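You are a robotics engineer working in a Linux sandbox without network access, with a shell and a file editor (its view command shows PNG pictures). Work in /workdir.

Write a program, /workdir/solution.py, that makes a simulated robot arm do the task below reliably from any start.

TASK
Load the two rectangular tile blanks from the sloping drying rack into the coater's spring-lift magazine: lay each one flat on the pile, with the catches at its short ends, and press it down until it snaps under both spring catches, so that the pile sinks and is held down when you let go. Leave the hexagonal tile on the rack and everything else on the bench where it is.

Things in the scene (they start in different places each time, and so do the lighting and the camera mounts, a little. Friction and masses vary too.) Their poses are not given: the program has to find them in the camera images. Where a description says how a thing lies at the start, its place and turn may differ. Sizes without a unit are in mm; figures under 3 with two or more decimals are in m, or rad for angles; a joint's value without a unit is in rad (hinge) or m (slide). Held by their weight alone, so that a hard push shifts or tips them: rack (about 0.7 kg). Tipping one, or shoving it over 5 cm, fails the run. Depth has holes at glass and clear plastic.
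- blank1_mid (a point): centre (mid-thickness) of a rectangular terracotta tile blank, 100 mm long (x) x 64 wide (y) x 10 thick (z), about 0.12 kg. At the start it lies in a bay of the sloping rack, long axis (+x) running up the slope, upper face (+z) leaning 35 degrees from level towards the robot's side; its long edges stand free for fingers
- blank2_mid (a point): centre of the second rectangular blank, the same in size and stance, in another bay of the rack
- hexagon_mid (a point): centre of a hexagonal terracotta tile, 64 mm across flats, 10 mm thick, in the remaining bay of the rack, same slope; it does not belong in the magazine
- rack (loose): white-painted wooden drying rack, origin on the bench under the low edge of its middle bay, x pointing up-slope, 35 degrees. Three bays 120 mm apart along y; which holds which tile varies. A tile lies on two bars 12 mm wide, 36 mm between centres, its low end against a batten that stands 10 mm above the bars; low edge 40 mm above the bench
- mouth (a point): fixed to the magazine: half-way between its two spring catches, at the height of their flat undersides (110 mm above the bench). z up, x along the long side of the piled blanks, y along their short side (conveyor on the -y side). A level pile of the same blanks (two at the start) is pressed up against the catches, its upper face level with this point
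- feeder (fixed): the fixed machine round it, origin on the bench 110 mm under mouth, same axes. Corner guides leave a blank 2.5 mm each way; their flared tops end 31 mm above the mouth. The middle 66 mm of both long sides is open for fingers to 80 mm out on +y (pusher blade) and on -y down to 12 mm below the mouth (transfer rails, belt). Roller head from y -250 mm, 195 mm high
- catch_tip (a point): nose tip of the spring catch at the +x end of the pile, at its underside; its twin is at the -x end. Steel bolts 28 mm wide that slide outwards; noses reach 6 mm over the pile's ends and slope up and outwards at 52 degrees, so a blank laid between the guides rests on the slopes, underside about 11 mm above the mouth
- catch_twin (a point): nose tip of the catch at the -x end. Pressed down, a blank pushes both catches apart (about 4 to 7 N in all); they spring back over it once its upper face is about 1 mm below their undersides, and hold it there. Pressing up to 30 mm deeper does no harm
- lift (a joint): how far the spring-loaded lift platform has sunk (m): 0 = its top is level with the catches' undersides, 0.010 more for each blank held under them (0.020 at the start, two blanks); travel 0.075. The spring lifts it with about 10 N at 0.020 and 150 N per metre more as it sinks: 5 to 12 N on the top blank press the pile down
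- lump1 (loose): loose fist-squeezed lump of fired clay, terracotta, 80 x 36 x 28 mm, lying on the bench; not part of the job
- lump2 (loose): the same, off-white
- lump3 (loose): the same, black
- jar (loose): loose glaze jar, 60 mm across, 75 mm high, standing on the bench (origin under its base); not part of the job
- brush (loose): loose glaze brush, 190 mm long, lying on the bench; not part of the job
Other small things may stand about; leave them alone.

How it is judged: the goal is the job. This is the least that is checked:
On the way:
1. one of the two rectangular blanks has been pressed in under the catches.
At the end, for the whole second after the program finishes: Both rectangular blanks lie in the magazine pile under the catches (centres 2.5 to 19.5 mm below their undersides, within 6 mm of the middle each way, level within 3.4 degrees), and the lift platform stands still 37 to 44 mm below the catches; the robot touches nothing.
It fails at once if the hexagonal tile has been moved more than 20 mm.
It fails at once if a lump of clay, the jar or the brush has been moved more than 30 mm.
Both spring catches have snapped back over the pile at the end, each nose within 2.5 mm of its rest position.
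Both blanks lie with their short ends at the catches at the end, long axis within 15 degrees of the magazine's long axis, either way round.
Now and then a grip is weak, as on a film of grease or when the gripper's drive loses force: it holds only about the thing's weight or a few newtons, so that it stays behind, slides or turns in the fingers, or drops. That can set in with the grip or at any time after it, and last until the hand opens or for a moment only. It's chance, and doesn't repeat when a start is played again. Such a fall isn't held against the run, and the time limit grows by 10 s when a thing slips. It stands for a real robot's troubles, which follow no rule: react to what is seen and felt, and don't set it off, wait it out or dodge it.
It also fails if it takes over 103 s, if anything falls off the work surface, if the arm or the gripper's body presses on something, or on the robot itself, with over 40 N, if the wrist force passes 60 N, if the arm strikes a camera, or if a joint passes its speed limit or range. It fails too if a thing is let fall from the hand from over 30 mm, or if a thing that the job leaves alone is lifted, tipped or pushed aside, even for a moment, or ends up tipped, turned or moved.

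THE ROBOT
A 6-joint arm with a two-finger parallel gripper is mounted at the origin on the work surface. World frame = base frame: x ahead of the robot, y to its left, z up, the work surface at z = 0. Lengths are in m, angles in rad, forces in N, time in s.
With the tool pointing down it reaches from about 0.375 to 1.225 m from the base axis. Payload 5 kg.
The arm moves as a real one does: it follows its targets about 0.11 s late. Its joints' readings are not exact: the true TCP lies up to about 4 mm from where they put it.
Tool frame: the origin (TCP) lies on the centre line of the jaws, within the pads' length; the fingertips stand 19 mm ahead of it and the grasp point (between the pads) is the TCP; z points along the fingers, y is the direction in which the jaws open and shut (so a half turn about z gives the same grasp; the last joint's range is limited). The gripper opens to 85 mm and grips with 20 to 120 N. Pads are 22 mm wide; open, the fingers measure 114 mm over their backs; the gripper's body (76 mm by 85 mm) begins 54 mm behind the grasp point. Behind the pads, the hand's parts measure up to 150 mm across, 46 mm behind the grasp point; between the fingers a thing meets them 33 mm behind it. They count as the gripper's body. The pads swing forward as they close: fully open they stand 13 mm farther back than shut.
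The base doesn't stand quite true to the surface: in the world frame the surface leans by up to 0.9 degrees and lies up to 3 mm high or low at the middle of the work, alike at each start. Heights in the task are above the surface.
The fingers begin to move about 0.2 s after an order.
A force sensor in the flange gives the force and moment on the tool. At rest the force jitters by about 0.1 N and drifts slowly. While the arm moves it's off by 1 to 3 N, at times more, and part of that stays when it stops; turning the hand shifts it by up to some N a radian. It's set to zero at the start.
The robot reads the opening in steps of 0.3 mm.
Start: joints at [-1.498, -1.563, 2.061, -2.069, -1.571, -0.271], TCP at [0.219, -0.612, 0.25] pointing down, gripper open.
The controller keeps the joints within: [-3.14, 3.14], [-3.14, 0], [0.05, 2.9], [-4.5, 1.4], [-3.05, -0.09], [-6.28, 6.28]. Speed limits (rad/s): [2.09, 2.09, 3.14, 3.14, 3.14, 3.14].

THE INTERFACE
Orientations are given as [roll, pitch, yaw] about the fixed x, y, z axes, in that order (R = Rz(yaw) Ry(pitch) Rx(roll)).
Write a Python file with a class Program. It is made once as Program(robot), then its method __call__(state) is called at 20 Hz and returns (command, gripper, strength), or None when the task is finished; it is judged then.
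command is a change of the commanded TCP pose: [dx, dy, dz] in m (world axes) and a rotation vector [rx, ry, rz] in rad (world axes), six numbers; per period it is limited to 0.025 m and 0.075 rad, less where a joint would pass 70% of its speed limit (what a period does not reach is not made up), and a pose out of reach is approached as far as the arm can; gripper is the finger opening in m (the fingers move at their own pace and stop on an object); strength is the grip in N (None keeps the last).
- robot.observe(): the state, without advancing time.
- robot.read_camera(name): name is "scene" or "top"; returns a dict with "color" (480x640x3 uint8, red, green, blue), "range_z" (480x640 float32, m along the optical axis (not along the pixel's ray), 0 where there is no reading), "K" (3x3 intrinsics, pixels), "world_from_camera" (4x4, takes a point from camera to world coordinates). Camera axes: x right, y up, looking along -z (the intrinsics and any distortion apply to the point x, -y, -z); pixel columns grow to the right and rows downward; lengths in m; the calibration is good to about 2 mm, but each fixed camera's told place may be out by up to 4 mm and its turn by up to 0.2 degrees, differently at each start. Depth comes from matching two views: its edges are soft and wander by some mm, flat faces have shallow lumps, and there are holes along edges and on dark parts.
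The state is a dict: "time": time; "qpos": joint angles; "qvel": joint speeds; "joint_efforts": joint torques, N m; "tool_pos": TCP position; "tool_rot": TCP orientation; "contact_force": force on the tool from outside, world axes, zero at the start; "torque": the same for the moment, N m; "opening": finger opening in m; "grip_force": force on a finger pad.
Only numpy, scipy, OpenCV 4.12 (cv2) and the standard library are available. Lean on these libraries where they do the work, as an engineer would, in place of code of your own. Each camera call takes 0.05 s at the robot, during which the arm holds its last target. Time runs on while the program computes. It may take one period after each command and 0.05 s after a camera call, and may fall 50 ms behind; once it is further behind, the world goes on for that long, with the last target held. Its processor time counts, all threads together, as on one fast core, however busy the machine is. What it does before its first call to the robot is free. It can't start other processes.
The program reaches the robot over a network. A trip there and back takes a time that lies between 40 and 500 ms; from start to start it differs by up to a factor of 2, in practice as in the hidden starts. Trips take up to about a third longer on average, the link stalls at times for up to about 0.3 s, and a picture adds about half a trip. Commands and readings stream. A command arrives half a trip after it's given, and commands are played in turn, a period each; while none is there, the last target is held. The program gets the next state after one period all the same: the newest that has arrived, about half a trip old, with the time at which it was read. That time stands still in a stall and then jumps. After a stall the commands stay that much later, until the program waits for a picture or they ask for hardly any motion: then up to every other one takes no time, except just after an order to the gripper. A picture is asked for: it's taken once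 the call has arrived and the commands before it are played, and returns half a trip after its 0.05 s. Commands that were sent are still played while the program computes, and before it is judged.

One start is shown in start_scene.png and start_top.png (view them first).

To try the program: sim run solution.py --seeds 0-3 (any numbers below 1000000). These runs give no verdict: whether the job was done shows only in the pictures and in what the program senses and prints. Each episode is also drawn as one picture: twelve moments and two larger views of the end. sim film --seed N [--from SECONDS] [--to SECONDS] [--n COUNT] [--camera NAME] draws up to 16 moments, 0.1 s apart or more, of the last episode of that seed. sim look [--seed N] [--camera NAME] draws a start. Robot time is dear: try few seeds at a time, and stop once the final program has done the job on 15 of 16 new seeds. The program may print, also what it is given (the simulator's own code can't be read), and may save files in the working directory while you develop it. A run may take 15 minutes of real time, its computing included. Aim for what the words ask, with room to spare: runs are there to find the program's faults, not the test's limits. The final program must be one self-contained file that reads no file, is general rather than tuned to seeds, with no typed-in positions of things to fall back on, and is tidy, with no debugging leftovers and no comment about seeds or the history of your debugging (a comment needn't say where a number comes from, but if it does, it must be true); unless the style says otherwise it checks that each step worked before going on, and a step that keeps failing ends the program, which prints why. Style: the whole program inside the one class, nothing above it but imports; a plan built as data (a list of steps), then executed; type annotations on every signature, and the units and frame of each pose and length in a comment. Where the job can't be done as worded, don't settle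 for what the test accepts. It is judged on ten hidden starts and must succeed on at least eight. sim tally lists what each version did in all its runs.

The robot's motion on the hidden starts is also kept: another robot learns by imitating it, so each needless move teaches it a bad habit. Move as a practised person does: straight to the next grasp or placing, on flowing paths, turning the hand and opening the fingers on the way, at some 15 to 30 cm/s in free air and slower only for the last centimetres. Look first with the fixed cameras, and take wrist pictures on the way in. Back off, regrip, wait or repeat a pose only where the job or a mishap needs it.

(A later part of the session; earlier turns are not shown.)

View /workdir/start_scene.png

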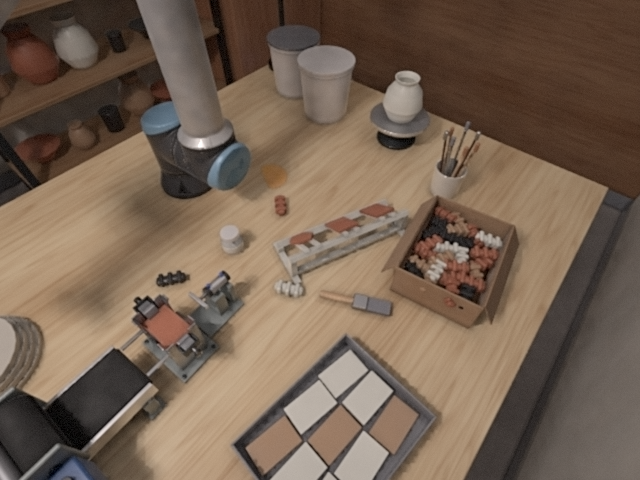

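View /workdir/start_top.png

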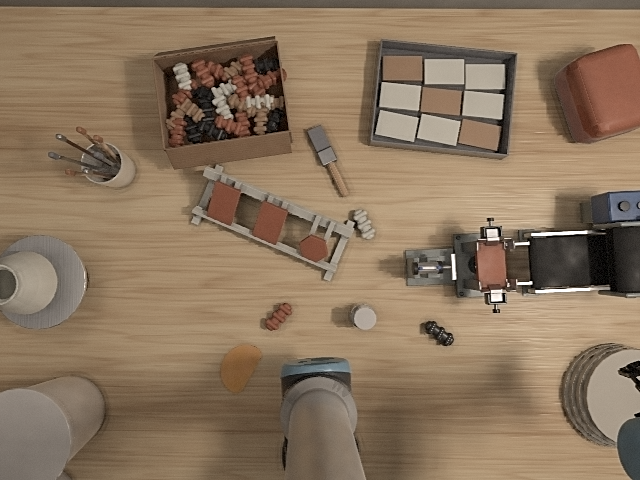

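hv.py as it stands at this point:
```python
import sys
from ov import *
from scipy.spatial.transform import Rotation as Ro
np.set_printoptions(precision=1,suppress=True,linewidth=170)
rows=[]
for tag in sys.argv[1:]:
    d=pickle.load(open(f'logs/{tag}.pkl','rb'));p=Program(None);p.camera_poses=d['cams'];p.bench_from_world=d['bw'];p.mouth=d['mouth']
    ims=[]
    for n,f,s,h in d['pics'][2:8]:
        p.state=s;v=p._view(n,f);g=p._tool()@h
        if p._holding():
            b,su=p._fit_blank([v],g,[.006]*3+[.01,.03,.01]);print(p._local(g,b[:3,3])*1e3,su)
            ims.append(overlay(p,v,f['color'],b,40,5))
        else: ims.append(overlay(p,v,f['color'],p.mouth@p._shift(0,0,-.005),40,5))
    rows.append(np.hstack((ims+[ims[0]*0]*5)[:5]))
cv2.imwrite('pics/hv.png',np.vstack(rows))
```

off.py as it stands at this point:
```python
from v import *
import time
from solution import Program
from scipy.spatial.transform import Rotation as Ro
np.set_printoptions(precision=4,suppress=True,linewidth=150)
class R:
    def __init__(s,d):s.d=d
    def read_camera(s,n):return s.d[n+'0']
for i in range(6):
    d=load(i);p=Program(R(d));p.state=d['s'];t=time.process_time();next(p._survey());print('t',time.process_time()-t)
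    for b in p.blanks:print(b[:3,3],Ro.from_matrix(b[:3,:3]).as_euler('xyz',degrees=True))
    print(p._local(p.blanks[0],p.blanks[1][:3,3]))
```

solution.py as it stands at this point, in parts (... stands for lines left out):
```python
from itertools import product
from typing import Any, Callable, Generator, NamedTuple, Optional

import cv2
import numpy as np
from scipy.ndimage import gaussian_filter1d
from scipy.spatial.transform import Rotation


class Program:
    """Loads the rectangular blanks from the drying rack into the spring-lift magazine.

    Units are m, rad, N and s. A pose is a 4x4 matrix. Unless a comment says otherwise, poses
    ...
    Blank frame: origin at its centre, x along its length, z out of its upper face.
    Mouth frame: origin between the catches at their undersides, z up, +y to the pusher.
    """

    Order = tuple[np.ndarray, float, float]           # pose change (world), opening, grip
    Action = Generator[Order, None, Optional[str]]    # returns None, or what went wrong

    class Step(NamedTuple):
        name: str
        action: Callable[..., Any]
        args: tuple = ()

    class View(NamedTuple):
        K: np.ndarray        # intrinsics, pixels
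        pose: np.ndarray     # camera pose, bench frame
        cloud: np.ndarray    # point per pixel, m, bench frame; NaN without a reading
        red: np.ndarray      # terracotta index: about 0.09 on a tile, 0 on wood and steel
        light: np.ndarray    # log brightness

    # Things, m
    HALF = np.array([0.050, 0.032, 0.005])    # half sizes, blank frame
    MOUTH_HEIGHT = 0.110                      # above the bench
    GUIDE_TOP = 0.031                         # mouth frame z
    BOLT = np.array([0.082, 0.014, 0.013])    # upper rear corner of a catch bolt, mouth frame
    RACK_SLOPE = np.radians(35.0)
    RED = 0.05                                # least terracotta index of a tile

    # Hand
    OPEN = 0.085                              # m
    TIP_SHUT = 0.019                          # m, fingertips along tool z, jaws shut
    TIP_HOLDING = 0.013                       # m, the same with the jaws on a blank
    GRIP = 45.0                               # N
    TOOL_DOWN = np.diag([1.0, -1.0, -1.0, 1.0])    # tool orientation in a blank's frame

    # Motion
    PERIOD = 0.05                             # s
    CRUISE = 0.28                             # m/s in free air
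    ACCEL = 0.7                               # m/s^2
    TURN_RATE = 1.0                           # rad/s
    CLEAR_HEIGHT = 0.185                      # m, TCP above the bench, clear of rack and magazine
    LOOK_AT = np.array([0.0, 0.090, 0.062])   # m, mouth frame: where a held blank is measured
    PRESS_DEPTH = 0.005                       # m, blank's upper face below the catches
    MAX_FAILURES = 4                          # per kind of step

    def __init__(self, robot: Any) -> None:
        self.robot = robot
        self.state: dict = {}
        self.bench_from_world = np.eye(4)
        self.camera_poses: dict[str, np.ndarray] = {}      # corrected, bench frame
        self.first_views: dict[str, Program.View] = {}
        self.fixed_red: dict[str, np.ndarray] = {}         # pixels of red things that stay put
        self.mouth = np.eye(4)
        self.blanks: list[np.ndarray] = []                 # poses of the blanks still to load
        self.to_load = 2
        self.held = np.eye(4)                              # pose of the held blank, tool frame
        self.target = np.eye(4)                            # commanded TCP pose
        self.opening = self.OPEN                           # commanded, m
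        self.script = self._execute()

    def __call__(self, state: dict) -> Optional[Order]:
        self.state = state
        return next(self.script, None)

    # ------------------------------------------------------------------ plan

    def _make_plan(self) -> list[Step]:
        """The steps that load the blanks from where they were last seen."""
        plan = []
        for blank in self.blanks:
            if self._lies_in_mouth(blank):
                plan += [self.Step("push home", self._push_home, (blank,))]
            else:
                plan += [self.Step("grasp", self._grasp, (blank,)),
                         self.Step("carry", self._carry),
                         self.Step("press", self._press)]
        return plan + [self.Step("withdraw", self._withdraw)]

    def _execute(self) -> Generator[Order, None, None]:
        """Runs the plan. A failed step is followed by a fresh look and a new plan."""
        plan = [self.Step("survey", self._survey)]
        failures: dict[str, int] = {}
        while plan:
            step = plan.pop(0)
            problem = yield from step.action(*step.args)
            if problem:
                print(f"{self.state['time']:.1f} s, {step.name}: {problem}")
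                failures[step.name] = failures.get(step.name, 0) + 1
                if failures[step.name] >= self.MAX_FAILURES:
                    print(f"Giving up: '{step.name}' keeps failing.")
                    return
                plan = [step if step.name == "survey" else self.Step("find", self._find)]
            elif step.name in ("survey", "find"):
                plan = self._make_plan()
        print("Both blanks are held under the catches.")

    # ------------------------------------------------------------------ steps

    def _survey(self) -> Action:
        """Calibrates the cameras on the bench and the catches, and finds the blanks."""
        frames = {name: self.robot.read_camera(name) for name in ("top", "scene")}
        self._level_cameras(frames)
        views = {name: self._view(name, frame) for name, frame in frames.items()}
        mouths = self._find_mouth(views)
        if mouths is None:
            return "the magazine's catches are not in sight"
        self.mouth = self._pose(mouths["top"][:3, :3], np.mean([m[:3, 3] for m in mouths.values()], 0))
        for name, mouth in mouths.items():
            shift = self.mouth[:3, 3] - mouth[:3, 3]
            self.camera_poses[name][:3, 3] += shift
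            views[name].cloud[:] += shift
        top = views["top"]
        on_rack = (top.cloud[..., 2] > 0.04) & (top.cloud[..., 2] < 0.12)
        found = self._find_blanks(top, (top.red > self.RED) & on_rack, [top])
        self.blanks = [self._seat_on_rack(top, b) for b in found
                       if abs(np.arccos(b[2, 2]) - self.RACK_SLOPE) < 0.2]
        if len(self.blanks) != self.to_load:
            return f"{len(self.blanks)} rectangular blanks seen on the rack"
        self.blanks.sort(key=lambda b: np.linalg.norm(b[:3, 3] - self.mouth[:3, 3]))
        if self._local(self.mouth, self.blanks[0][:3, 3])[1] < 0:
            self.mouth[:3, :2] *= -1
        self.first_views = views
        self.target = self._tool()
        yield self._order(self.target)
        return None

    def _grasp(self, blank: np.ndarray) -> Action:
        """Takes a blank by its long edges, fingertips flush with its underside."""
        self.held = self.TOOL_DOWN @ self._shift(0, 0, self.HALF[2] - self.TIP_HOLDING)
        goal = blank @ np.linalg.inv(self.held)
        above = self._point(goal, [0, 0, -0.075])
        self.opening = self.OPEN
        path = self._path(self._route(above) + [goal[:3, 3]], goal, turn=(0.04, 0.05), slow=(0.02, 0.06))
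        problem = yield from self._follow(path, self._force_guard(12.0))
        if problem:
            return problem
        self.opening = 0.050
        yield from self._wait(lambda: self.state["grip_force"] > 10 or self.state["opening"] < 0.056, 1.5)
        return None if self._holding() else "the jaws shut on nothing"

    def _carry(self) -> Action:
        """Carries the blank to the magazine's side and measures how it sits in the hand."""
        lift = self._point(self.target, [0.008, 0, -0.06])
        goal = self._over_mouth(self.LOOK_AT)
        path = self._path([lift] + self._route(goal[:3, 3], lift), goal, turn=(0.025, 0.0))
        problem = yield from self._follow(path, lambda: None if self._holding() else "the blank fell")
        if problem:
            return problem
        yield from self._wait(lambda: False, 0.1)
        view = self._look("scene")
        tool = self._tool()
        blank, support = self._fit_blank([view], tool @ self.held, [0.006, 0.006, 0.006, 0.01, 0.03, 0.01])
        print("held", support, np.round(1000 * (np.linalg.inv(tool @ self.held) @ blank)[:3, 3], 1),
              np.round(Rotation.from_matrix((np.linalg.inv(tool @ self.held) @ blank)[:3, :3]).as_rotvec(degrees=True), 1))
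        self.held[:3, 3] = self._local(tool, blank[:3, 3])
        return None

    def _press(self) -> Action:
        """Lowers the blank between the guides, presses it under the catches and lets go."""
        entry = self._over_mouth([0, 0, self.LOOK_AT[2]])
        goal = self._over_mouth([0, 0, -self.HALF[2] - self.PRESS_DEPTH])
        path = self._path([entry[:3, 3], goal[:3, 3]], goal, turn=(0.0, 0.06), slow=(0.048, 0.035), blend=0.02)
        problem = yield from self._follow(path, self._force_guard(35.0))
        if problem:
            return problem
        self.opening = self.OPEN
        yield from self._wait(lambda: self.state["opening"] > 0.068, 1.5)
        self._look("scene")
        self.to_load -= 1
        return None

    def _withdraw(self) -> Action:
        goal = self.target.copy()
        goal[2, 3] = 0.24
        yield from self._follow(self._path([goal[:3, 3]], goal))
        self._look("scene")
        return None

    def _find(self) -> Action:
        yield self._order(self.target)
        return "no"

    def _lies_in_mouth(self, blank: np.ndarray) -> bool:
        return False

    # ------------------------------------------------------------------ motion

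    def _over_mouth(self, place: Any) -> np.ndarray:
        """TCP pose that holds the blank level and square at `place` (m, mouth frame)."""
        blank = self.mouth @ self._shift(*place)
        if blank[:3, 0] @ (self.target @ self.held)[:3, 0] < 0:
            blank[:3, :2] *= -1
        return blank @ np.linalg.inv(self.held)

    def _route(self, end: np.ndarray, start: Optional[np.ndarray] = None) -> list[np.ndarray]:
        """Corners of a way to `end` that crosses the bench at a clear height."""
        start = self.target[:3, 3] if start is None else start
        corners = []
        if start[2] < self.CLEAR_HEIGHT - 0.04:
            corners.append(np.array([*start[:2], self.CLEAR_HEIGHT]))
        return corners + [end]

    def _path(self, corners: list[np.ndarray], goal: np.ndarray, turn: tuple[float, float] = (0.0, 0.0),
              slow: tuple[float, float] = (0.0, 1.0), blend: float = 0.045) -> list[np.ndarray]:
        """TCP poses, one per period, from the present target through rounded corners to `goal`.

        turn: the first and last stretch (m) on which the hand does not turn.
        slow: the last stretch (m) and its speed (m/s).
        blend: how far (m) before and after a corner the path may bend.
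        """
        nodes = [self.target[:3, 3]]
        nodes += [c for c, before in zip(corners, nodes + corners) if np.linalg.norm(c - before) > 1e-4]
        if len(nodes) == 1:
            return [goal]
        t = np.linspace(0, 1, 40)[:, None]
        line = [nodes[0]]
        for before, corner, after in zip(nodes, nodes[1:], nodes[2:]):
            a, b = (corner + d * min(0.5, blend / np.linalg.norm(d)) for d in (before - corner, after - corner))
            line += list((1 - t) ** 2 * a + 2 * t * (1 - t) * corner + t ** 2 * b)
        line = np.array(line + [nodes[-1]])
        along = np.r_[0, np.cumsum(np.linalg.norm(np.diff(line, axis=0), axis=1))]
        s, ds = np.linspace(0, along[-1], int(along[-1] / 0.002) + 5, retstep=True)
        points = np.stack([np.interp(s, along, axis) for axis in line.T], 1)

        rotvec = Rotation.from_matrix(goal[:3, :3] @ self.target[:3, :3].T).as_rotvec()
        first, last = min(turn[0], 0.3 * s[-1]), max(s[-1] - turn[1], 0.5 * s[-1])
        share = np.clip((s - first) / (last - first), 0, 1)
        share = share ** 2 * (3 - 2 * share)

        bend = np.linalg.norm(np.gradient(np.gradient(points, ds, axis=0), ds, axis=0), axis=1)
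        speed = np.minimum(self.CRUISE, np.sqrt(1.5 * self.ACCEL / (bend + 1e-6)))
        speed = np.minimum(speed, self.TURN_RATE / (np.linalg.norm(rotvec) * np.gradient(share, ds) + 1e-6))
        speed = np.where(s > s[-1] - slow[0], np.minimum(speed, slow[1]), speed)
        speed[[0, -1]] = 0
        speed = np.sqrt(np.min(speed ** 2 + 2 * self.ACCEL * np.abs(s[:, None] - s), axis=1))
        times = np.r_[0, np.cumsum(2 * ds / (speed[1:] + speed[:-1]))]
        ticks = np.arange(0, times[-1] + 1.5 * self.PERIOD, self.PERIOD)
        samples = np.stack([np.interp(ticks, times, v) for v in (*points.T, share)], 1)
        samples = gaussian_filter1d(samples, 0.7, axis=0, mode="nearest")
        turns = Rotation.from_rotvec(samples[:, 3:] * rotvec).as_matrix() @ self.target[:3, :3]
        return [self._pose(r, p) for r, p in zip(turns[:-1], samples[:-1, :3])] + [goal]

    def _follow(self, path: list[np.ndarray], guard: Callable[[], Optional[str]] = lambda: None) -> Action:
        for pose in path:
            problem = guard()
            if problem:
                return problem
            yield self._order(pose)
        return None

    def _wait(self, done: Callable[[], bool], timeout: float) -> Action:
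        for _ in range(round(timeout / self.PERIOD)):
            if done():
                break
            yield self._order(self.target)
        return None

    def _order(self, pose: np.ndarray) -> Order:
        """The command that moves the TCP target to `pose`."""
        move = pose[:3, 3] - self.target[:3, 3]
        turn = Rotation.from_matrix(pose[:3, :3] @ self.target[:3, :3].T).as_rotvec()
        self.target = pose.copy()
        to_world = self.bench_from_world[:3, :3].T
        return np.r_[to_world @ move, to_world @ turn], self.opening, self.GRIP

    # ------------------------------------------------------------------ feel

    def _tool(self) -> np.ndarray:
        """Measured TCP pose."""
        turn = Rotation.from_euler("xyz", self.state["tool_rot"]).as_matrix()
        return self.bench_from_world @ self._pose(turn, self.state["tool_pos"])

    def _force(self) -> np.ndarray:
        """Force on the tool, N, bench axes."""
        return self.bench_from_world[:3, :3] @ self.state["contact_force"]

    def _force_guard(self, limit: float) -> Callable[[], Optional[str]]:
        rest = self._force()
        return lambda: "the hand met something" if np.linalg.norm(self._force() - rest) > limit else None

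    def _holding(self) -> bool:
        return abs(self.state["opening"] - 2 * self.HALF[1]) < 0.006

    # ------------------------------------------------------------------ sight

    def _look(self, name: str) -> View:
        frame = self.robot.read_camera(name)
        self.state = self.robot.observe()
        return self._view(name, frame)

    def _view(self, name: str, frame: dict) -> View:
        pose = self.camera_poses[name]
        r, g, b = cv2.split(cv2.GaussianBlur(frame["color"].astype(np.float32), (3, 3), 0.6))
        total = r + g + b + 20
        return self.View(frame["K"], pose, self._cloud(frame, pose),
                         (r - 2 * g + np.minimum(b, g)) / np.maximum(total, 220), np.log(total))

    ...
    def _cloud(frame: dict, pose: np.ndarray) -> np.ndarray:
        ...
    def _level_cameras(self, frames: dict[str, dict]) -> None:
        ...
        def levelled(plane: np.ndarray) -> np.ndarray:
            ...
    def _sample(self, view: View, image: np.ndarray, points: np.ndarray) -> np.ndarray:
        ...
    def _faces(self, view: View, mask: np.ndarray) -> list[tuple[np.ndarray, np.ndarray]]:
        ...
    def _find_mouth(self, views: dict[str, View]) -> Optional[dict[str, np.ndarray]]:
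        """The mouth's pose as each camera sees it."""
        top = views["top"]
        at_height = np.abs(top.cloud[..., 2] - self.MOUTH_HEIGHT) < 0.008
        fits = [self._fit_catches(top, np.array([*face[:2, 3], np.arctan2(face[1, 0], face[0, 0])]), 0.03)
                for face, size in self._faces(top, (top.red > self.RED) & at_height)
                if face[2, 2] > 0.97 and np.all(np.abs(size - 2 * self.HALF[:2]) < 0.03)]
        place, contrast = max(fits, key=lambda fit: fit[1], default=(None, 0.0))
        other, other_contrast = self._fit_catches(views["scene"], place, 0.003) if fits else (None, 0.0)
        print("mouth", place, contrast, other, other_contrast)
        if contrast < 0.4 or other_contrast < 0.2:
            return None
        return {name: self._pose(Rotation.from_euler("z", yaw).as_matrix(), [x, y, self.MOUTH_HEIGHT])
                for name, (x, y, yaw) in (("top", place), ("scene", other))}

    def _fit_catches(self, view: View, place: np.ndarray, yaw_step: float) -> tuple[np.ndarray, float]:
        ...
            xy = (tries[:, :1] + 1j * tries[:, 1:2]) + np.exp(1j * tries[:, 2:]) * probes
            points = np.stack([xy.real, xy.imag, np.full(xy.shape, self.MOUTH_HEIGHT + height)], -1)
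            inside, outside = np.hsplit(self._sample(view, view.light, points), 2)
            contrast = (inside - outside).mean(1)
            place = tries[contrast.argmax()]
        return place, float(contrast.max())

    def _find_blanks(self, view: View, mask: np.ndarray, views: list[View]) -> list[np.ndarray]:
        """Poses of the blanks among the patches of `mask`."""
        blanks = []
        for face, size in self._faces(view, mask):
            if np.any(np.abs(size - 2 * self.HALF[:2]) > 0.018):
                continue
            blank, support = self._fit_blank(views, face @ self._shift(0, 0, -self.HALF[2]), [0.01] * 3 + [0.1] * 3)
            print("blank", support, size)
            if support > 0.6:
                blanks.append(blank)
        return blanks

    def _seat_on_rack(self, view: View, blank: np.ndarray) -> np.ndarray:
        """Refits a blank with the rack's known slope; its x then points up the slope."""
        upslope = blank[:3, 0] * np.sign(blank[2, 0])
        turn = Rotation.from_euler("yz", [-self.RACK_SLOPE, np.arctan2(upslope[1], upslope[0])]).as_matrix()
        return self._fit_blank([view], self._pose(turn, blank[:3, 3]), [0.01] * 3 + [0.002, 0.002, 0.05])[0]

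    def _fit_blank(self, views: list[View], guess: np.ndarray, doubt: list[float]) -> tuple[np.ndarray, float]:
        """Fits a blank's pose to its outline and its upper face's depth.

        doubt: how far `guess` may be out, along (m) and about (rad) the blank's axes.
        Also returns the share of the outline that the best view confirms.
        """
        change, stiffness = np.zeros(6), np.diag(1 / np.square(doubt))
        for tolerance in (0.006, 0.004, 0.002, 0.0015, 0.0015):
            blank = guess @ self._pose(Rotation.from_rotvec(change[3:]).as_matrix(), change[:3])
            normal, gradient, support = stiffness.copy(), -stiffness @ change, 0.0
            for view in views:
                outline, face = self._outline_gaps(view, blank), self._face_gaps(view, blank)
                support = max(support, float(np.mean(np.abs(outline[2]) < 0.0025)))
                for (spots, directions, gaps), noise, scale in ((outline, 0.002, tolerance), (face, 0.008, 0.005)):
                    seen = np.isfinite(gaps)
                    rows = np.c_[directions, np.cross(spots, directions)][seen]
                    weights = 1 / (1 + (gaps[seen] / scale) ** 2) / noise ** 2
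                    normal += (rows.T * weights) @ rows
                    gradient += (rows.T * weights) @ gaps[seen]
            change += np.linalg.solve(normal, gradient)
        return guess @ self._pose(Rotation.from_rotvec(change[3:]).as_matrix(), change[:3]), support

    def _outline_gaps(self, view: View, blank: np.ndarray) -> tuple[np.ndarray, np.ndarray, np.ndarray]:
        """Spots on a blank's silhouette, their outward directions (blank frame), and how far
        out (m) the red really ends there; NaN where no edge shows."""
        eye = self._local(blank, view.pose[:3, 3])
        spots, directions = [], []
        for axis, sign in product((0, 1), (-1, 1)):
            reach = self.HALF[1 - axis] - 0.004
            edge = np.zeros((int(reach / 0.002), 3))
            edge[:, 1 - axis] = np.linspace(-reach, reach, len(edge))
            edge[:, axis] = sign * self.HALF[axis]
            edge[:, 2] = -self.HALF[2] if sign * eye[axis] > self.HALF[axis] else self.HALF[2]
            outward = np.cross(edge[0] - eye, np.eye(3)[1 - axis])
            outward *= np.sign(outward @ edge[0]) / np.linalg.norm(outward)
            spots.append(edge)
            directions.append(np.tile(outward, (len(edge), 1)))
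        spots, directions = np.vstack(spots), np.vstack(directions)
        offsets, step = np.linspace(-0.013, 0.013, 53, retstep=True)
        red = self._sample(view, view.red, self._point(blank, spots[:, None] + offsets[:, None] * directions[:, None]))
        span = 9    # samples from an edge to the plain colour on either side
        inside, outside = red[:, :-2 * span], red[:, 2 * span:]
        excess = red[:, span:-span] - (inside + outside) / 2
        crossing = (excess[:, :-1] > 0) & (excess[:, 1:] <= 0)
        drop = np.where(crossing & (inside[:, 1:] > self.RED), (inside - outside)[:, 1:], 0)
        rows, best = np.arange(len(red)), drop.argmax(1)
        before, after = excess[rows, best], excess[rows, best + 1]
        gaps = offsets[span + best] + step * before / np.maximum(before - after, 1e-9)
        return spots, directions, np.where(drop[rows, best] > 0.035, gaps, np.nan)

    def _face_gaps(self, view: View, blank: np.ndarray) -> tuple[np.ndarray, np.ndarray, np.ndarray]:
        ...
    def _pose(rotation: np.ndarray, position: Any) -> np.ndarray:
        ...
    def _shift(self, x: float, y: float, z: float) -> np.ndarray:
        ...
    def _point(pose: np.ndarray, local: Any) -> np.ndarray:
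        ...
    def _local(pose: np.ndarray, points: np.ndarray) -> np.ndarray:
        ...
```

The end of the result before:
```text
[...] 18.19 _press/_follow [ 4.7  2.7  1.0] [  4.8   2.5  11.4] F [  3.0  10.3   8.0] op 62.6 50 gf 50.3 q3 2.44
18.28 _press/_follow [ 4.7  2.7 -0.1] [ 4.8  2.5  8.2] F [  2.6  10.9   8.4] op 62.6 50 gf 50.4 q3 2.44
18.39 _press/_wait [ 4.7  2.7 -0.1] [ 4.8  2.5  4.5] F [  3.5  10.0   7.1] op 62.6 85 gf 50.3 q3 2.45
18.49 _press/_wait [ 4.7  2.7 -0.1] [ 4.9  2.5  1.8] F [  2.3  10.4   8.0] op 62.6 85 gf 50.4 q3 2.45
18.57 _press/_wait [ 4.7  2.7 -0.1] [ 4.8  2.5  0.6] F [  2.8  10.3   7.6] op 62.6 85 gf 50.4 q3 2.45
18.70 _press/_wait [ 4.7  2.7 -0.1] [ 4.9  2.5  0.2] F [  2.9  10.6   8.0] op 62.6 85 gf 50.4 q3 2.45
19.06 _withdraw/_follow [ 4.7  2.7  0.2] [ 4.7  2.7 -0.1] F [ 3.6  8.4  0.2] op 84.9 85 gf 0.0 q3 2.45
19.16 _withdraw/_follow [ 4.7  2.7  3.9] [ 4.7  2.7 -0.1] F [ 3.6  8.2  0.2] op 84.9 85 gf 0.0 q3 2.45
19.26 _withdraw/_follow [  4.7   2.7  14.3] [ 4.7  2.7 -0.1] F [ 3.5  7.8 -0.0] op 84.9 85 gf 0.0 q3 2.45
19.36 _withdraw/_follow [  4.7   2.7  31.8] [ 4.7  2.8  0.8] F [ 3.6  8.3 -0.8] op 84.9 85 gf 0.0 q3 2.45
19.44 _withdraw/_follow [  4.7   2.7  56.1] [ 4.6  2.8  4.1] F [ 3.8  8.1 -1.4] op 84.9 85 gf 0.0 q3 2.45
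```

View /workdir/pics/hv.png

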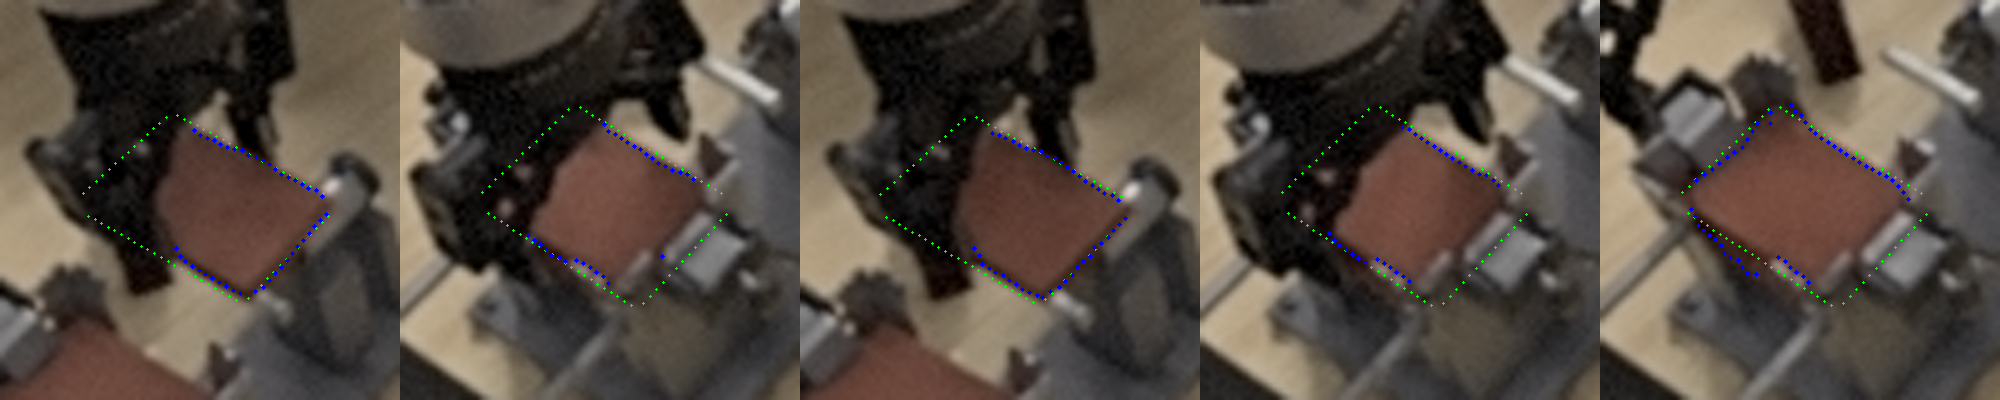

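```bash
cd /workdir; cat > ed.py <<'E'
s=open('solution.py').read()
def between(a,b,new):
    global s
    i=s.index(a);j=s.index(b,i);s=s[:i]+new+s[j:]
def rep(a,b):
    global s
    assert s.count(a)==1,a
    s=s.replace(a,b)
rep("from scipy.spatial.transform","from scipy.spatial import cKDTree\nfrom scipy.spatial.transform")
rep("from itertools","from collections import Counter, deque\nfrom itertools")
between("    class Step(","    # ------------------------------------------------------------------ motion",'''    class View(NamedTuple):
        K: np.ndarray        # intrinsics, pixels
        pose: np.ndarray     # camera pose, bench frame
        cloud: np.ndarray    # point per pixel, m, bench frame; NaN without a reading
        chroma: np.ndarray   # terracotta signal, grey levels; mixes linearly across an edge
        red: np.ndarray      # the same over brightness: about 0.09 on a tile, 0 on wood and steel
        light: np.ndarray    # log brightness

    # The steps that load a blank, by where it is
    STEPS = {
        "lying": ["grasp", "carry", "press"],
        "held": ["carry", "press"],
        "held askew": ["set_down", "find"],
        "on the catches": ["push_home"],
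        "lost": ["find"],
    }
    MAX_FAILURES = 4                          # of one kind of step

    # Things
    BLANKS = 2
    HALF = np.array([0.050, 0.032, 0.005])    # m, a blank's half sizes, blank frame
    MOUTH_HEIGHT = 0.110                      # m above the bench
    GUIDE_TOP = 0.031                         # m, mouth frame z
    BOLT = np.array([0.082, 0.014, 0.013])    # m, mouth frame: upper rear corner of a catch bolt
    RACK_SLOPE = np.radians(35.0)
    RED = 0.05                                # least View.red of a tile

    # Hand
    OPEN, SQUEEZED, PUSHING = 0.085, 0.050, 0.030                  # m, jaw openings
    TIP_OPEN, TIP_HOLDING, TIP_PUSHING = 0.006, 0.013, 0.0185      # m, fingertips along tool z
    GRIP = 45.0                                                    # N
    TOOL_DOWN = np.diag([1.0, -1.0, -1.0, 1.0])                    # tool orientation, blank frame
    HAND_BOXES = np.array([                   # m, tool frame: least and greatest |x|, |y|, z
        [[0, 0.038, -0.035], [0.014, 0.059, 0.012]],     # fingers
        [[0, 0.000, -0.100], [0.022, 0.078, -0.033]],    # knuckles
        [[0, 0.000, -0.150], [0.042, 0.047, -0.052]],    # body
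        [[0, 0.000, -0.300], [0.060, 0.060, -0.150]]])   # wrist

    # Motion
    PERIOD = 0.05                             # s
    CRUISE = 0.28                             # m/s in free air
    ACCEL = 0.7                               # m/s^2
    TURN_RATE = 1.0                           # rad/s
    CLEAR_HEIGHT = 0.180                      # m, TCP above the bench: clears rack and magazine
    HIGH = 0.280                              # m, TCP above the bench: clears the roller head too
    LOOK_AT = np.array([0.0, 0.090, 0.062])   # m, mouth frame: a held blank shows clear of the pile
    PRESS_DEPTH = 0.006                       # m, the blank's upper face below the catches

    def __init__(self, robot: Any) -> None:
        self.robot = robot
        self.state: dict = {}
        self.forces: deque = deque(maxlen=10)              # latest readings, N, bench axes
        self.bench_from_world = np.eye(4)
        self.camera_poses: dict[str, np.ndarray] = {}      # corrected, bench frame
        self.first_views: dict[str, Program.View] = {}
        self.mouth = np.eye(4)                             # bench frame
        self.rack_poses: list[np.ndarray] = []             # the blanks as first seen, bench frame
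        self.blanks: list[np.ndarray] = []                 # those still to load, the current first
        self.where = "lying"                               # of the current blank, a key of STEPS
        self.held = self.TOOL_DOWN @ self._shift(0, 0, self.HALF[2] - self.TIP_HOLDING)
        self.usual_hold = self.held.copy()                 # both: the blank's pose, tool frame
        self.target = np.eye(4)                            # commanded TCP pose, bench frame
        self.opening = self.OPEN                           # commanded, m
        self.script = self._execute()

    def __call__(self, state: dict) -> Optional[Order]:
        self.state = state
        self.forces.append(self._force())
        return next(self.script, None)

    # ------------------------------------------------------------------ plan

    def _make_plan(self) -> list[str]:
        """The steps from the present state of things to the end of the job."""
        if not self.first_views:
            return ["survey"]
        return self.STEPS[self.where] + self.STEPS["lying"] * (len(self.blanks) - 1) + ["withdraw"]

    def _execute(self) -> Generator[Order, None, None]:
        """Runs the plan, and makes it anew after a search or a failed step."""
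        failures: Counter = Counter()
        plan = self._make_plan()
        while plan:
            step = plan.pop(0)
            problem = yield from getattr(self, "_" + step)()
            if problem:
                print(f"{self.state['time']:.1f} s, {step}: {problem}")
                failures[step] += 1
                if failures[step] >= self.MAX_FAILURES:
                    print(f"Giving up: '{step}' keeps failing.")
                    return
            if problem or step in ("survey", "find"):
                plan = self._make_plan()
        print("Both blanks are held under the catches.")

    # ------------------------------------------------------------------ steps

    def _survey(self) -> Action:
        """Aligns the cameras on the bench and the catches, and finds the blanks on the rack."""
        frames = {name: self.robot.read_camera(name) for name in ("top", "scene")}
        self._level_cameras(frames)
        self.target = self._tool()
        yield self._order(self.target)
        views = {name: self._view(name, frame) for name, frame in frames.items()}
        mouths = self._find_mouth(views)
        if mouths is None:
            return "the magazine's catches are not in sight"
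        self.mouth = self._pose(mouths["top"][:3, :3], np.mean([m[:3, 3] for m in mouths.values()], 0))
        for name, mouth in mouths.items():
            shift = self.mouth[:3, 3] - mouth[:3, 3]
            self.camera_poses[name][:3, 3] += shift
            views[name].cloud[:] += shift

        top = views["top"]
        rack_high = (top.cloud[..., 2] > 0.04) & (top.cloud[..., 2] < 0.12)
        found = self._find_blanks(top, (top.red > self.RED) & rack_high, [top])
        found = [blank for blank, support in found if support > 0.6 and self._on_rack(blank)]
        if len(found) < self.BLANKS:
            return f"only {len(found)} rectangular blanks are seen on the rack"
        self.rack_poses = sorted((self._refit_on_rack(top, blank) for blank in found[:self.BLANKS]),
                                 key=lambda blank: np.linalg.norm(blank[:3, 3] - self.mouth[:3, 3]))
        self.blanks = list(self.rack_poses)
        if self._local(self.mouth, self.blanks[0][:3, 3])[1] < 0:
            self.mouth[:3, :2] *= -1
        self.first_views = views
        return None

    def _grasp(self) -> Action:
        """Comes down on the current blank and takes it by its long edges."""
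        blank = self.blanks[0]
        goal = blank @ np.linalg.inv(self.held)
        self.where, self.opening = "lost", self.OPEN
        path = self._path(self._route(goal), goal, turn=(0.05, self._drop_to(goal) - 0.02), slow=(0.015, 0.06))
        problem = yield from self._follow(path, self._bump)
        if problem:
            return problem
        if not self._on_rack(blank):
            # The pads swing forward as they close, so feel for what the blank lies on and keep above it.
            swing = self.TIP_HOLDING - self.TIP_OPEN
            if (yield from self._feel_down(swing + 0.004)):
                goal = self._shift(0, 0, swing + 0.001) @ self.target
            yield from self._follow(self._path([goal[:3, 3]], goal))
        for self.opening in np.linspace(self.OPEN, self.SQUEEZED, 9)[1:]:
            yield self._order(self.target)
        yield from self._wait(lambda: self._gripping() or self.state["opening"] < 0.055, 1.2)
        if not self._holding():
            return "the jaws did not close on the blank"
        if not self._gripping():
            self.where = "lying"
            yield from self._let_go()
            return "the grip is weak"
        self.where = "held"
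        return None

    def _carry(self) -> Action:
        """Carries the blank to the magazine's side and measures how it sits in the hand."""
        goal = self._over_mouth(self.LOOK_AT)
        upright = self._pose(self._over_mouth(self.LOOK_AT, self.usual_hold)[:3, :3], goal[:3, 3])
        path = self._path(self._route(upright), upright, turn=(self._drop_to(self.target) - 0.06, 0.0))
        yield from self._follow(path + [upright] * 2, self._dropped)
        view = self._look("scene") if self._holding() else None
        if not self._holding():
            self.where = "lost"
            return "the blank has left the fingers"
        self.held, support = self._measure_hold(view)
        # Where the tool's axis passes the fingertips and the guides' tops, blank frame
        axis = self._local(self.held, np.array([[0, 0, self.TIP_HOLDING], [0, 0, -0.035]]))
        print("held", round(support, 2), np.round(1000 * self.held[:3, 3], 1), np.round(axis[:, 0] * 1000, 1))
        if support < 0.2 or np.abs(axis[:, 0]).max() > 0.013:
            self.where = "held askew"
            return "the blank sits askew in the fingers"
        return None

    def _press(self) -> Action:
        """Lowers the blank between the guides, presses it under the catches and lets go."""
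        entry = self._over_mouth([0, 0, self.LOOK_AT[2]])
        goal = self._over_mouth([0, 0, -self.HALF[2] - self.PRESS_DEPTH])
        path = self._path([entry[:3, 3], goal[:3, 3]], goal, turn=(0.0, 0.06), slow=(0.049, 0.035), blend=0.02)
        rest, give, depth = self._force(), np.zeros(2), 0.0    # give: sideways, m, bench axes
        for pose in path + [goal] * 2:
            tool = self._tool()
            depth = self.GUIDE_TOP + self.HALF[2] - self._local(self.mouth, (tool @ self.held)[:3, 3])[2]
            if self._dropped() or np.linalg.norm(self._force() - rest) > 32.0:
                self.target, stopped = self._retarget(tool), True
                break
            pushed = tool[:2, 3] - goal[:2, 3] - give
            if depth > 0 and np.linalg.norm(self._force()[:2] - rest[:2]) > 4.0:
                give += 0.7 * pushed    # go along with the guides
            yield self._order(self._shift(*give, 0) @ pose)
        else:
            stopped = False
        if stopped:
            yield self._order(self._shift(0, 0, 0.002) @ tool)
            if self._holding() and depth < 0.010:
                return "the blank caught on the guides"
            if depth < 0:
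                self.where = "lost"
                return "the blank has left the fingers"
        yield from self._let_go()
        return self._confirm_seated()

    def _push_home(self) -> Action:
        """Presses a blank that rests on the catches' slopes down with the fingertips."""
        def fingertips_at(height: float) -> np.ndarray:    # m, mouth frame z
            return self._over_mouth([0, 0, height + self.TIP_PUSHING - self.usual_hold[2, 3]], self.usual_hold)

        above, goal = fingertips_at(self.GUIDE_TOP + 0.004), fingertips_at(-self.PRESS_DEPTH)
        near = np.linalg.norm(above[:2, 3] - self.target[:2, 3]) < 0.02
        yield from self._follow(self._path([above[:3, 3]] if near else self._route(above), above, turn=(0.0, 0.03)))
        self.opening = self.PUSHING
        yield from self._wait(lambda: self.state["opening"] < 0.045, 1.5)
        rest = self._force()
        path = self._path([goal[:3, 3]], goal, slow=(0.032, 0.03)) + [goal] * 3
        yield from self._follow(path, lambda: "jammed" if np.linalg.norm(self._force() - rest) > 28.0 else None)
        yield from self._follow(self._path([above[:3, 3]], above))
        return self._confirm_seated()

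    def _withdraw(self) -> Action:
        """Lifts the hand clear and checks the whole top of the pile."""
        goal = self._pose(self.target[:3, :3], [*self.target[:2, 3], self.MOUTH_HEIGHT + 0.11])
        yield from self._follow(self._path([goal[:3, 3]], goal))
        self.blanks = [self.mouth]
        return self._confirm_seated()

    def _set_down(self) -> Action:
        """Lays a badly held blank on a free patch of bench, to take it anew."""
        blank = self.target @ self.held
        level = Rotation.align_vectors([[0, 0, 1]], [blank[:3, 2]])[0].as_rotvec()
        level *= min(1.0, 0.7 / (np.linalg.norm(level) + 1e-9))
        turn = Rotation.from_rotvec(level).as_matrix() @ self.target[:3, :3]
        goal = self._pose(turn, [*self._free_patch(), 0.075])
        yield from self._follow(self._path(self._route(goal, self.HIGH), goal, turn=(0.05, 0.1)), self._dropped)
        if self._holding():
            yield from self._feel_down(0.07)
        yield from self._let_go()
        self.where = "lost"
        return None

    def _find(self) -> Action:
        """Looks for a lost blank, swinging the arm out of the cameras' way if it has to."""
        yield from self._let_go()
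        here = self.target[:3, 3]
        bearing = np.arctan2(here[1], here[0])
        goals = [self._pose(self.target[:3, :3], [*here[:2], max(here[2], self.CLEAR_HEIGHT)])]
        for swing in (-0.5, 0.7):    # rad about the base
            aside = self._pose(Rotation.from_euler("z", bearing + swing).as_matrix(), [0, 0, self.HIGH])
            goals.append(aside @ self._shift(0.5, 0, 0) @ self.TOOL_DOWN)
        for goal in goals:
            corners = [np.array([*self.target[:2, 3], goal[2, 3]]), goal[:3, 3]]
            yield from self._follow(self._path(corners, goal, blend=0.08))
            views = {name: self._look(name) for name in self.camera_poses}
            blank = self._find_stray(views, 0.75 if goal is goals[0] else 0.45)
            if blank is not None:
                break
        else:
            return "the blank is not in sight"
        place = self._local(self.mouth, blank[:3, 3])
        if np.all(np.abs(place) < [0.012, 0.009, 0.032]) and abs(blank[:3, 0] @ self.mouth[:3, 0]) > 0.94:
            self.where = "on the catches"
            return None
        hold = self._choose_hold(blank, views)
        if hold is None:
            return "there is no room for the fingers at the blank"
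        self.blanks[0], self.held, self.where = blank, hold, "lying"
        return None

    def _confirm_seated(self) -> Optional[str]:
        """Strikes the current blank off if the pile's top is level with the catches again."""
        rise = self._pile_rise(self._look("scene"))
        print("rise", round(rise * 1000, 1))
        if abs(rise) < 0.0025:
            self.blanks.pop(0)
            self.where, self.held = "lying", self.usual_hold.copy()
            return None
        self.where = "on the catches" if rise < 0.026 else "lost"
        return f"the pile's top stands {1000 * rise:.0f} mm above the catches"

''')
between("    def _over_mouth","    def _path",'''    def _over_mouth(self, place: Any, hold: Optional[np.ndarray] = None) -> np.ndarray:
        """TCP pose that puts a blank level and square at `place` (m, mouth frame).

        hold: the blank's pose in the tool frame; by default as it is held now.
        """
        hold = self.held if hold is None else hold
        blank = self.mouth @ self._shift(*place)
        if blank[:3, 0] @ (self.target @ hold)[:3, 0] < 0:
            blank[:3, :2] *= -1
        return blank @ np.linalg.inv(hold)

    def _drop_to(self, pose: np.ndarray) -> float:
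        """How far (m) a TCP pose lies below the crossing height."""
        return max(self.CLEAR_HEIGHT - pose[2, 3], 0.0)

    def _route(self, goal: np.ndarray, height: float = CLEAR_HEIGHT) -> list[np.ndarray]:
        """Corners of a way up, across at `height` (m) or more, and down to `goal`."""
        start, end = self.target[:3, 3], goal[:3, 3]
        if np.linalg.norm(end[:2] - start[:2]) < 0.003:
            return [end]
        return [np.array([*p[:2], height]) for p in (start, end) if p[2] < height - 0.01] + [end]

''')
rep("first, last = min(turn[0], 0.3 * s[-1]), max(s[-1] - turn[1], 0.5 * s[-1])","first, last = np.clip([turn[0], s[-1] - turn[1]], [0, 0.55 * s[-1]], [0.45 * s[-1], s[-1]])")
between("    def _follow","    def _wait",'''    def _follow(self, path: list[np.ndarray], guard: Callable[[], Optional[str]] = lambda: None) -> Action:
        """Plays a path; stops where the hand is if `guard` reports a problem."""
        for pose in path:
            problem = guard()
            if problem:
                yield from self._fall_back()
                return problem
            yield self._order(pose)
        return None

    def _fall_back(self) -> Action:
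        """Takes the target back to where the hand was last felt to be."""
        tool = self._tool()
        yield from self._follow(self._path([tool[:3, 3]], tool))
        return None

    def _feel_down(self, distance: float) -> Generator[Order, None, bool]:
        """Sinks by up to `distance` (m) and tells whether the hand touched.

        The target leads the measured TCP by so little that the force stays low however late
        the readings come.
        """
        yield from self._wait(lambda: np.linalg.norm(self._tool()[:3, 3] - self.target[:3, 3]) < 0.0005, 1.0)
        rest, floor = self._force()[2], self.target[2, 3] - distance
        for _ in range(round(distance / 0.0002)):
            height = self._tool()[2, 3]
            if self._force()[2] - rest > 4.0:
                yield self._order(self._shift(0, 0, height - self.target[2, 3]) @ self.target)
                return True
            if height < floor + 0.0005:
                break
            sink = np.clip(self.target[2, 3] - max(floor, height - 0.003), 0, 0.001)
            yield self._order(self._shift(0, 0, -sink) @ self.target)
        return False

    def _let_go(self) -> Action:
        self.opening = self.OPEN
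        yield from self._wait(lambda: self.state["opening"] > 2 * self.HALF[1] + 0.001, 1.5)
        return None

''')
between("    def _force_guard","    # ------------------------------------------------------------------ sight",'''    def _bump(self) -> Optional[str]:
        """Reports a sudden force; the slow drift as the hand turns does not count."""
        return "the hand met something" if np.linalg.norm(self.forces[-1] - np.median(self.forces, 0)) > 12.0 else None

    def _holding(self) -> bool:
        return self.opening < self.OPEN and abs(self.state["opening"] - 2 * self.HALF[1]) < 0.005

    def _gripping(self) -> bool:
        return self.state["grip_force"] > 0.4 * self.GRIP

    def _dropped(self) -> Optional[str]:
        return None if self._holding() else "the blank has left the fingers"

''')
rep('''        total = r + g + b + 20
        return self.View(frame["K"], pose, self._cloud(frame, pose),
                         (r - 2 * g + np.minimum(b, g)) / np.maximum(total, 220), np.log(total))''','''        chroma, total = r - 2 * g + np.minimum(b, g), r + g + b + 20
        return self.View(frame["K"], pose, self._cloud(frame, pose), chroma, chroma / total, np.log(total))''')
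rep('''        print("mouth", place, contrast, other, other_contrast)\n''','')
between("    def _find_blanks","    def _fit_blank",'''    def _find_blanks(self, view: View, mask: np.ndarray, views: list[View]) -> list[tuple[np.ndarray, float]]:
        """Pose and support of a blank fitted to each likely patch of `mask`, the best first.

        A patch smaller than a blank may be a partly hidden one, and is tried against each corner.
        """
        found = []
        for face, size in self._faces(view, mask):
            fits = []
            for spin, extent in ((0, size), (np.pi / 2, size[::-1])):
                missing = self.HALF[:2] - extent / 2
                if np.any(missing < -0.009) or np.any(missing > 0.6 * self.HALF[:2]):
                    continue
                turned = face @ self._pose(Rotation.from_euler("z", spin).as_matrix(), [0, 0, -self.HALF[2]])
                for x, y in product(*[(-m, m) if m > 0.004 else (0,) for m in missing]):
                    fits.append(self._fit_blank(views, turned @ self._shift(x, y, 0), [0.01] * 3 + [0.1] * 3))
            found += sorted(fits, key=lambda fit: -fit[1])[:1]
        return sorted(found, key=lambda fit: -fit[1])

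    def _on_rack(self, blank: np.ndarray) -> bool:
        """Whether a blank lies as in a bay of the rack: on the slope, its centre 73 mm up."""
        slope = np.arcsin(abs(blank[2, 0]))
        return abs(slope - self.RACK_SLOPE) < 0.15 and abs(blank[2, 1]) < 0.12 and abs(blank[2, 3] - 0.073) < 0.008

    def _refit_on_rack(self, view: View, blank: np.ndarray) -> np.ndarray:
        """Refits a blank with the rack's known slope; its x then points up the slope."""
        upslope = blank[:3, 0] * np.sign(blank[2, 0])
        turn = Rotation.from_euler("yz", [-self.RACK_SLOPE, np.arctan2(upslope[1], upslope[0])]).as_matrix()
        return self._fit_blank([view], self._pose(turn, blank[:3, 3]), [0.01] * 3 + [0.002, 0.002, 0.05])[0]

    def _measure_hold(self, view: View) -> tuple[np.ndarray, float]:
        """Pose of the held blank in the tool frame, and its support. The pads fix all but its pitch."""
        tool = self._tool()
        fits = [self._fit_blank([view], tool @ self.held, [0.008, 0.006, 0.008, 0.002, 0.3, 0.002])]
        if fits[0][1] < 0.3:
            for pitch, slide in product((-0.8, -0.4, 0, 0.4, 0.8), (-0.015, 0, 0.015)):
                moved = self._pose(Rotation.from_euler("y", pitch).as_matrix(), [slide, 0, 0])
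                fits.append(self._fit_blank([view], tool @ self.held @ moved, [0.008, 0.006, 0.008, 0.002, 0.3, 0.002]))
        blank, support = max(fits, key=lambda fit: fit[1])
        print("pitch", np.degrees(np.arcsin(blank[:3, 0] @ tool[:3, 2])).round(1))
        if abs(blank[:3, 0] @ tool[:3, 2]) < 0.09:    # a pitch within the depth's noise is taken as none
            square = self._pose((tool @ self.usual_hold)[:3, :3], blank[:3, 3])
            blank, support = self._fit_blank([view], square, [0.008] * 3 + [0.002] * 3)
        return np.linalg.inv(tool) @ blank, support

    def _pile_rise(self, view: View) -> float:
        """How far (m) the highest visible strip of the pile's top stands above where it first did."""
        spots = np.array(list(product(np.linspace(-0.036, 0.036, 24), np.linspace(-0.018, 0.018, 12), [0.0])))
        points = self._point(self.mouth, spots).reshape(6, -1, 3)
        heights = []
        for v in (view, self.first_views["scene"]):
            tile = cv2.erode((v.red > self.RED).astype(np.uint8), np.ones((9, 9), np.uint8)) > 0
            heights.append(self._sample(v, np.where(tile, v.cloud[..., 2], np.nan), points))
        strips = [np.nanmedian(rise) for rise in heights[0] - heights[1] if np.isfinite(rise).mean() > 0.4]
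        print("strips", np.round(np.array(strips) * 1000, 1))
        return float(max(strips, default=np.inf))

    def _find_stray(self, views: dict[str, View], least_support: float) -> Optional[np.ndarray]:
        """Pose of the current blank, sought among the red that is not where it first was."""
        found = []
        for name, view in views.items():
            first = self.first_views[name]
            fixed = (first.red > self.RED) & ~(np.abs(view.cloud[..., 2] - first.cloud[..., 2]) > 0.007)
            for taken in self.rack_poses[:self.BLANKS + 1 - len(self.blanks)]:
                fixed &= ~(np.abs(self._local(taken, first.cloud)) < self.HALF + 0.012).all(-1)
            on_bench = (view.cloud[..., 2] > -0.02) & (view.cloud[..., 2] < 0.2)
            found += self._find_blanks(view, (view.red > self.RED) & ~fixed & on_bench, list(views.values()))
        for blank, support in sorted(found, key=lambda fit: -fit[1]):
            waiting = any(np.linalg.norm(blank[:3, 3] - other[:3, 3]) < 0.006 for other in self.blanks[1:])
            print("stray", np.round(blank[:3, 3], 3), np.round(blank[:3, 2], 2), support)
            if support >= least_support and not waiting:
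                if blank[:3, 0] @ blank[:3, 3] < 0:
                    blank[:3, :2] *= -1
                return blank
        rise = self._pile_rise(views["scene"])
        return self.mouth @ self._shift(0, 0, rise - self.HALF[2]) if 0.0025 < rise < 0.026 else None

    def _obstacles(self, view: View) -> np.ndarray:
        """Points (m, bench frame) of all that stands on the bench."""
        height = cv2.medianBlur(np.nan_to_num(view.cloud[..., 2]), 3)
        return view.cloud[(height > 0.007) & (view.cloud[..., 2] > 0.007)]

    def _choose_hold(self, blank: np.ndarray, views: dict[str, View]) -> Optional[np.ndarray]:
        """The hold (blank's pose, tool frame) nearest the usual one that leaves the hand room."""
        points = np.vstack([self._obstacles(view) for view in views.values()])
        points = points[np.linalg.norm(points - blank[:3, 3], axis=1) < 0.25]
        points = points[(np.abs(self._local(blank, points)) > self.HALF + 0.004).any(1)]
        points = points[np.linalg.norm(self._local(self._tool(), points) - [0, 0, -0.1], axis=1) > 0.135]
        points = np.vstack([points - [0, 0, rise] for rise in (0, 0.02, 0.05)])    # as met on the way down
        corners = np.array([[x * high[0], y * high[1], high[2]] for _, high in self.HAND_BOXES[1:]
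                            for x, y in product((-1, 1), repeat=2)])
        options = sorted(product((0, -0.008, 0.008, -0.02, 0.02, -0.035, 0.035), (0, -0.2, 0.2, -0.45, 0.45, -0.7, 0.7)),
                         key=lambda option: abs(option[0]) + 0.05 * abs(option[1]))
        best, least = None, 25
        for slide, pitch in options:    # m along the blank, rad about the jaws' axis
            hold = self.usual_hold @ self._pose(Rotation.from_euler("y", pitch).as_matrix(), [0, 0, 0]) @ self._shift(slide, 0, 0)
            tool = blank @ np.linalg.inv(hold)
            wrist = self._point(tool, [0, 0, -0.27])
            if tool[2, 2] > -0.6 or np.linalg.norm(wrist[:2]) < 0.33 or self._point(tool, corners)[:, 2].min() < 0.006:
                continue
            local = self._local(tool, points)
            local[:, :2] = np.abs(local[:, :2])
            hits = sum(np.count_nonzero(((local >= low) & (local <= high)).all(1)) for low, high in self.HAND_BOXES)
            print("hold", slide, pitch, hits)
            if hits < least:
                best, least = hold, hits
            if least <= 4:    # stray depth readings
                break
        return best

    def _free_patch(self) -> np.ndarray:
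        """A place (x, y in m, bench frame) near the hand with room for a blank and the open fingers."""
        here = self.target[:2, 3]
        places = here + np.mgrid[-0.3:0.3:0.015, -0.3:0.3:0.015].reshape(2, -1).T
        places = places[np.abs(np.linalg.norm(places, axis=1) - 0.58) < 0.18]
        room = cKDTree(self._obstacles(self.first_views["top"])[::2, :2]).query(places)[0]
        return places[np.argmin(np.linalg.norm(places - here, axis=1) + 20 * np.maximum(0.10 - room, 0))]

''')
rep("(0.006, 0.004, 0.002, 0.0015, 0.0015)","(0.006, 0.004, 0.003, 0.002, 0.002)")
rep("            edge[:, 2] = -self.HALF[2] if sign * eye[axis] > self.HALF[axis] else self.HALF[2]\n",
"            # A side that faces the camera is about half as vivid, which puts its edge half-way down.\n            edge[:, 2] = 0.0 if sign * eye[axis] > self.HALF[axis] else self.HALF[2]\n")
between("        red = self._sample(view, view.red, self._point(blank, spots[:, None]","        rows, best",'''        points = self._point(blank, spots[:, None] + offsets[:, None] * directions[:, None])
        chroma, red = self._sample(view, view.chroma, points), self._sample(view, view.red, points)
        span = 10    # samples from an edge to the plain colour on either side
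        inside, middle, outside = np.s_[:, :-2 * span], np.s_[:, span:-span], np.s_[:, 2 * span:]
        excess = chroma[middle] - (chroma[inside] + chroma[outside]) / 2
        crossing = (excess[:, :-1] > 0) & (excess[:, 1:] <= 0) & (red[inside][:, 1:] > self.RED)
        drop = np.where(crossing, ((chroma[inside] - chroma[outside]) / np.maximum(chroma[inside], 1))[:, 1:], 0)
''')
rep("drop[rows, best] > 0.035","drop[rows, best] > 0.55")
rep('''                self.target, stopped = self._retarget(tool), True
''','''                stopped = True
''')
rep("            yield self._order(self._shift(0, 0, 0.002) @ tool)\n","            yield from self._fall_back()\n")
open('solution.py','w').write(s)
E
python3 ed.py
sed -i "s/next(p._survey())/list(p._survey())/" off.py ov.py
sed -i "s/b,su=p._fit_blank.*/p.held=h;hh,su=p._measure_hold(v);b=p._tool()@hh;print(hh[:3,3]*1e3,su)/" hv.py
cat >> off.py <<'E'
    top=p.first_views['top'];print([(round(s,2),p._on_rack(b)) for b,s in p._find_blanks(top,(top.red>p.RED)&(top.cloud[...,2]>.04)&(top.cloud[...,2]<.12),[top])])
E
OMP_NUM_THREADS=1 python3 off.py; python3 hv.py 404_288
```

```text
t 0.09961158000000003
[ 0.5565 -0.0341  0.0732] [ -0.0695 -34.9946   3.1223]
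[0.5429 0.2056 0.0726] [  0.0543 -35.0033   3.4533]
[-0.0008  0.2401  0.0001]
[(1.0, np.True_), (1.0, np.True_), (0.61, np.False_), (0.36, np.False_), (0.3, np.False_), (0.27, np.False_)]
t 0.10652774999999998
[0.558  0.0333 0.0746] [ -0.0392 -34.9819  16.0217]
[0.5248 0.1482 0.0761] [  0.0902 -34.9809  15.8966]
[0.0007 0.1196 0.0014]
[(1.0, np.True_), (1.0, np.True_), (0.72, np.False_), (0.43, np.False_), (0.34, np.False_)]
t 0.10323493800000005
[0.5701 0.0364 0.0737] [ -0.0798 -34.9831  24.9681]
[0.5199 0.1452 0.0732] [  0.0437 -34.9789  25.0092]
[ 0.      0.1198 -0.0005]
[(1.0, np.True_), (1.0, np.True_), (0.76, np.False_), (0.39, np.False_), (0.34, np.False_), (0.28, np.False_)]
t 0.07230542699999998
[0.5359 0.0474 0.0733] [  0.0562 -35.0012  -2.2017]
[0.545  0.288  0.0732] [  0.0519 -34.9952  -2.3663]
[-0.0002  0.2409 -0.0003]
[(1.0, np.True_), (1.0, np.True_), (0.7, np.False_), (0.32, np.False_), (0.31, np.False_), (0.3, np.False_)]
t 0.09771179600000002
[0.5262 0.0849 0.0739] [ -0.131  -35.0062 -13.0011]
[0.5795 0.3193 0.0737] [ -0.2182 -35.0162 -13.0603]
[-0.0007  0.2403  0.0008]
[(1.0, np.True_), (0.99, np.True_), (0.38, np.False_), (0.34, np.False_)]
t 0.11016211100000006
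[0.5856 0.2088 0.0738] [  0.0465 -34.9905  14.2529]
[0.5557 0.3249 0.0722] [ -0.0003 -35.0036  14.5547]
[-0.0013  0.12   -0.0012]
[(1.0, np.True_), (1.0, np.True_), (0.66, np.False_), (0.42, np.False_), (0.35, np.False_), (0.34, np.False_), (0.23, np.False_)]
```

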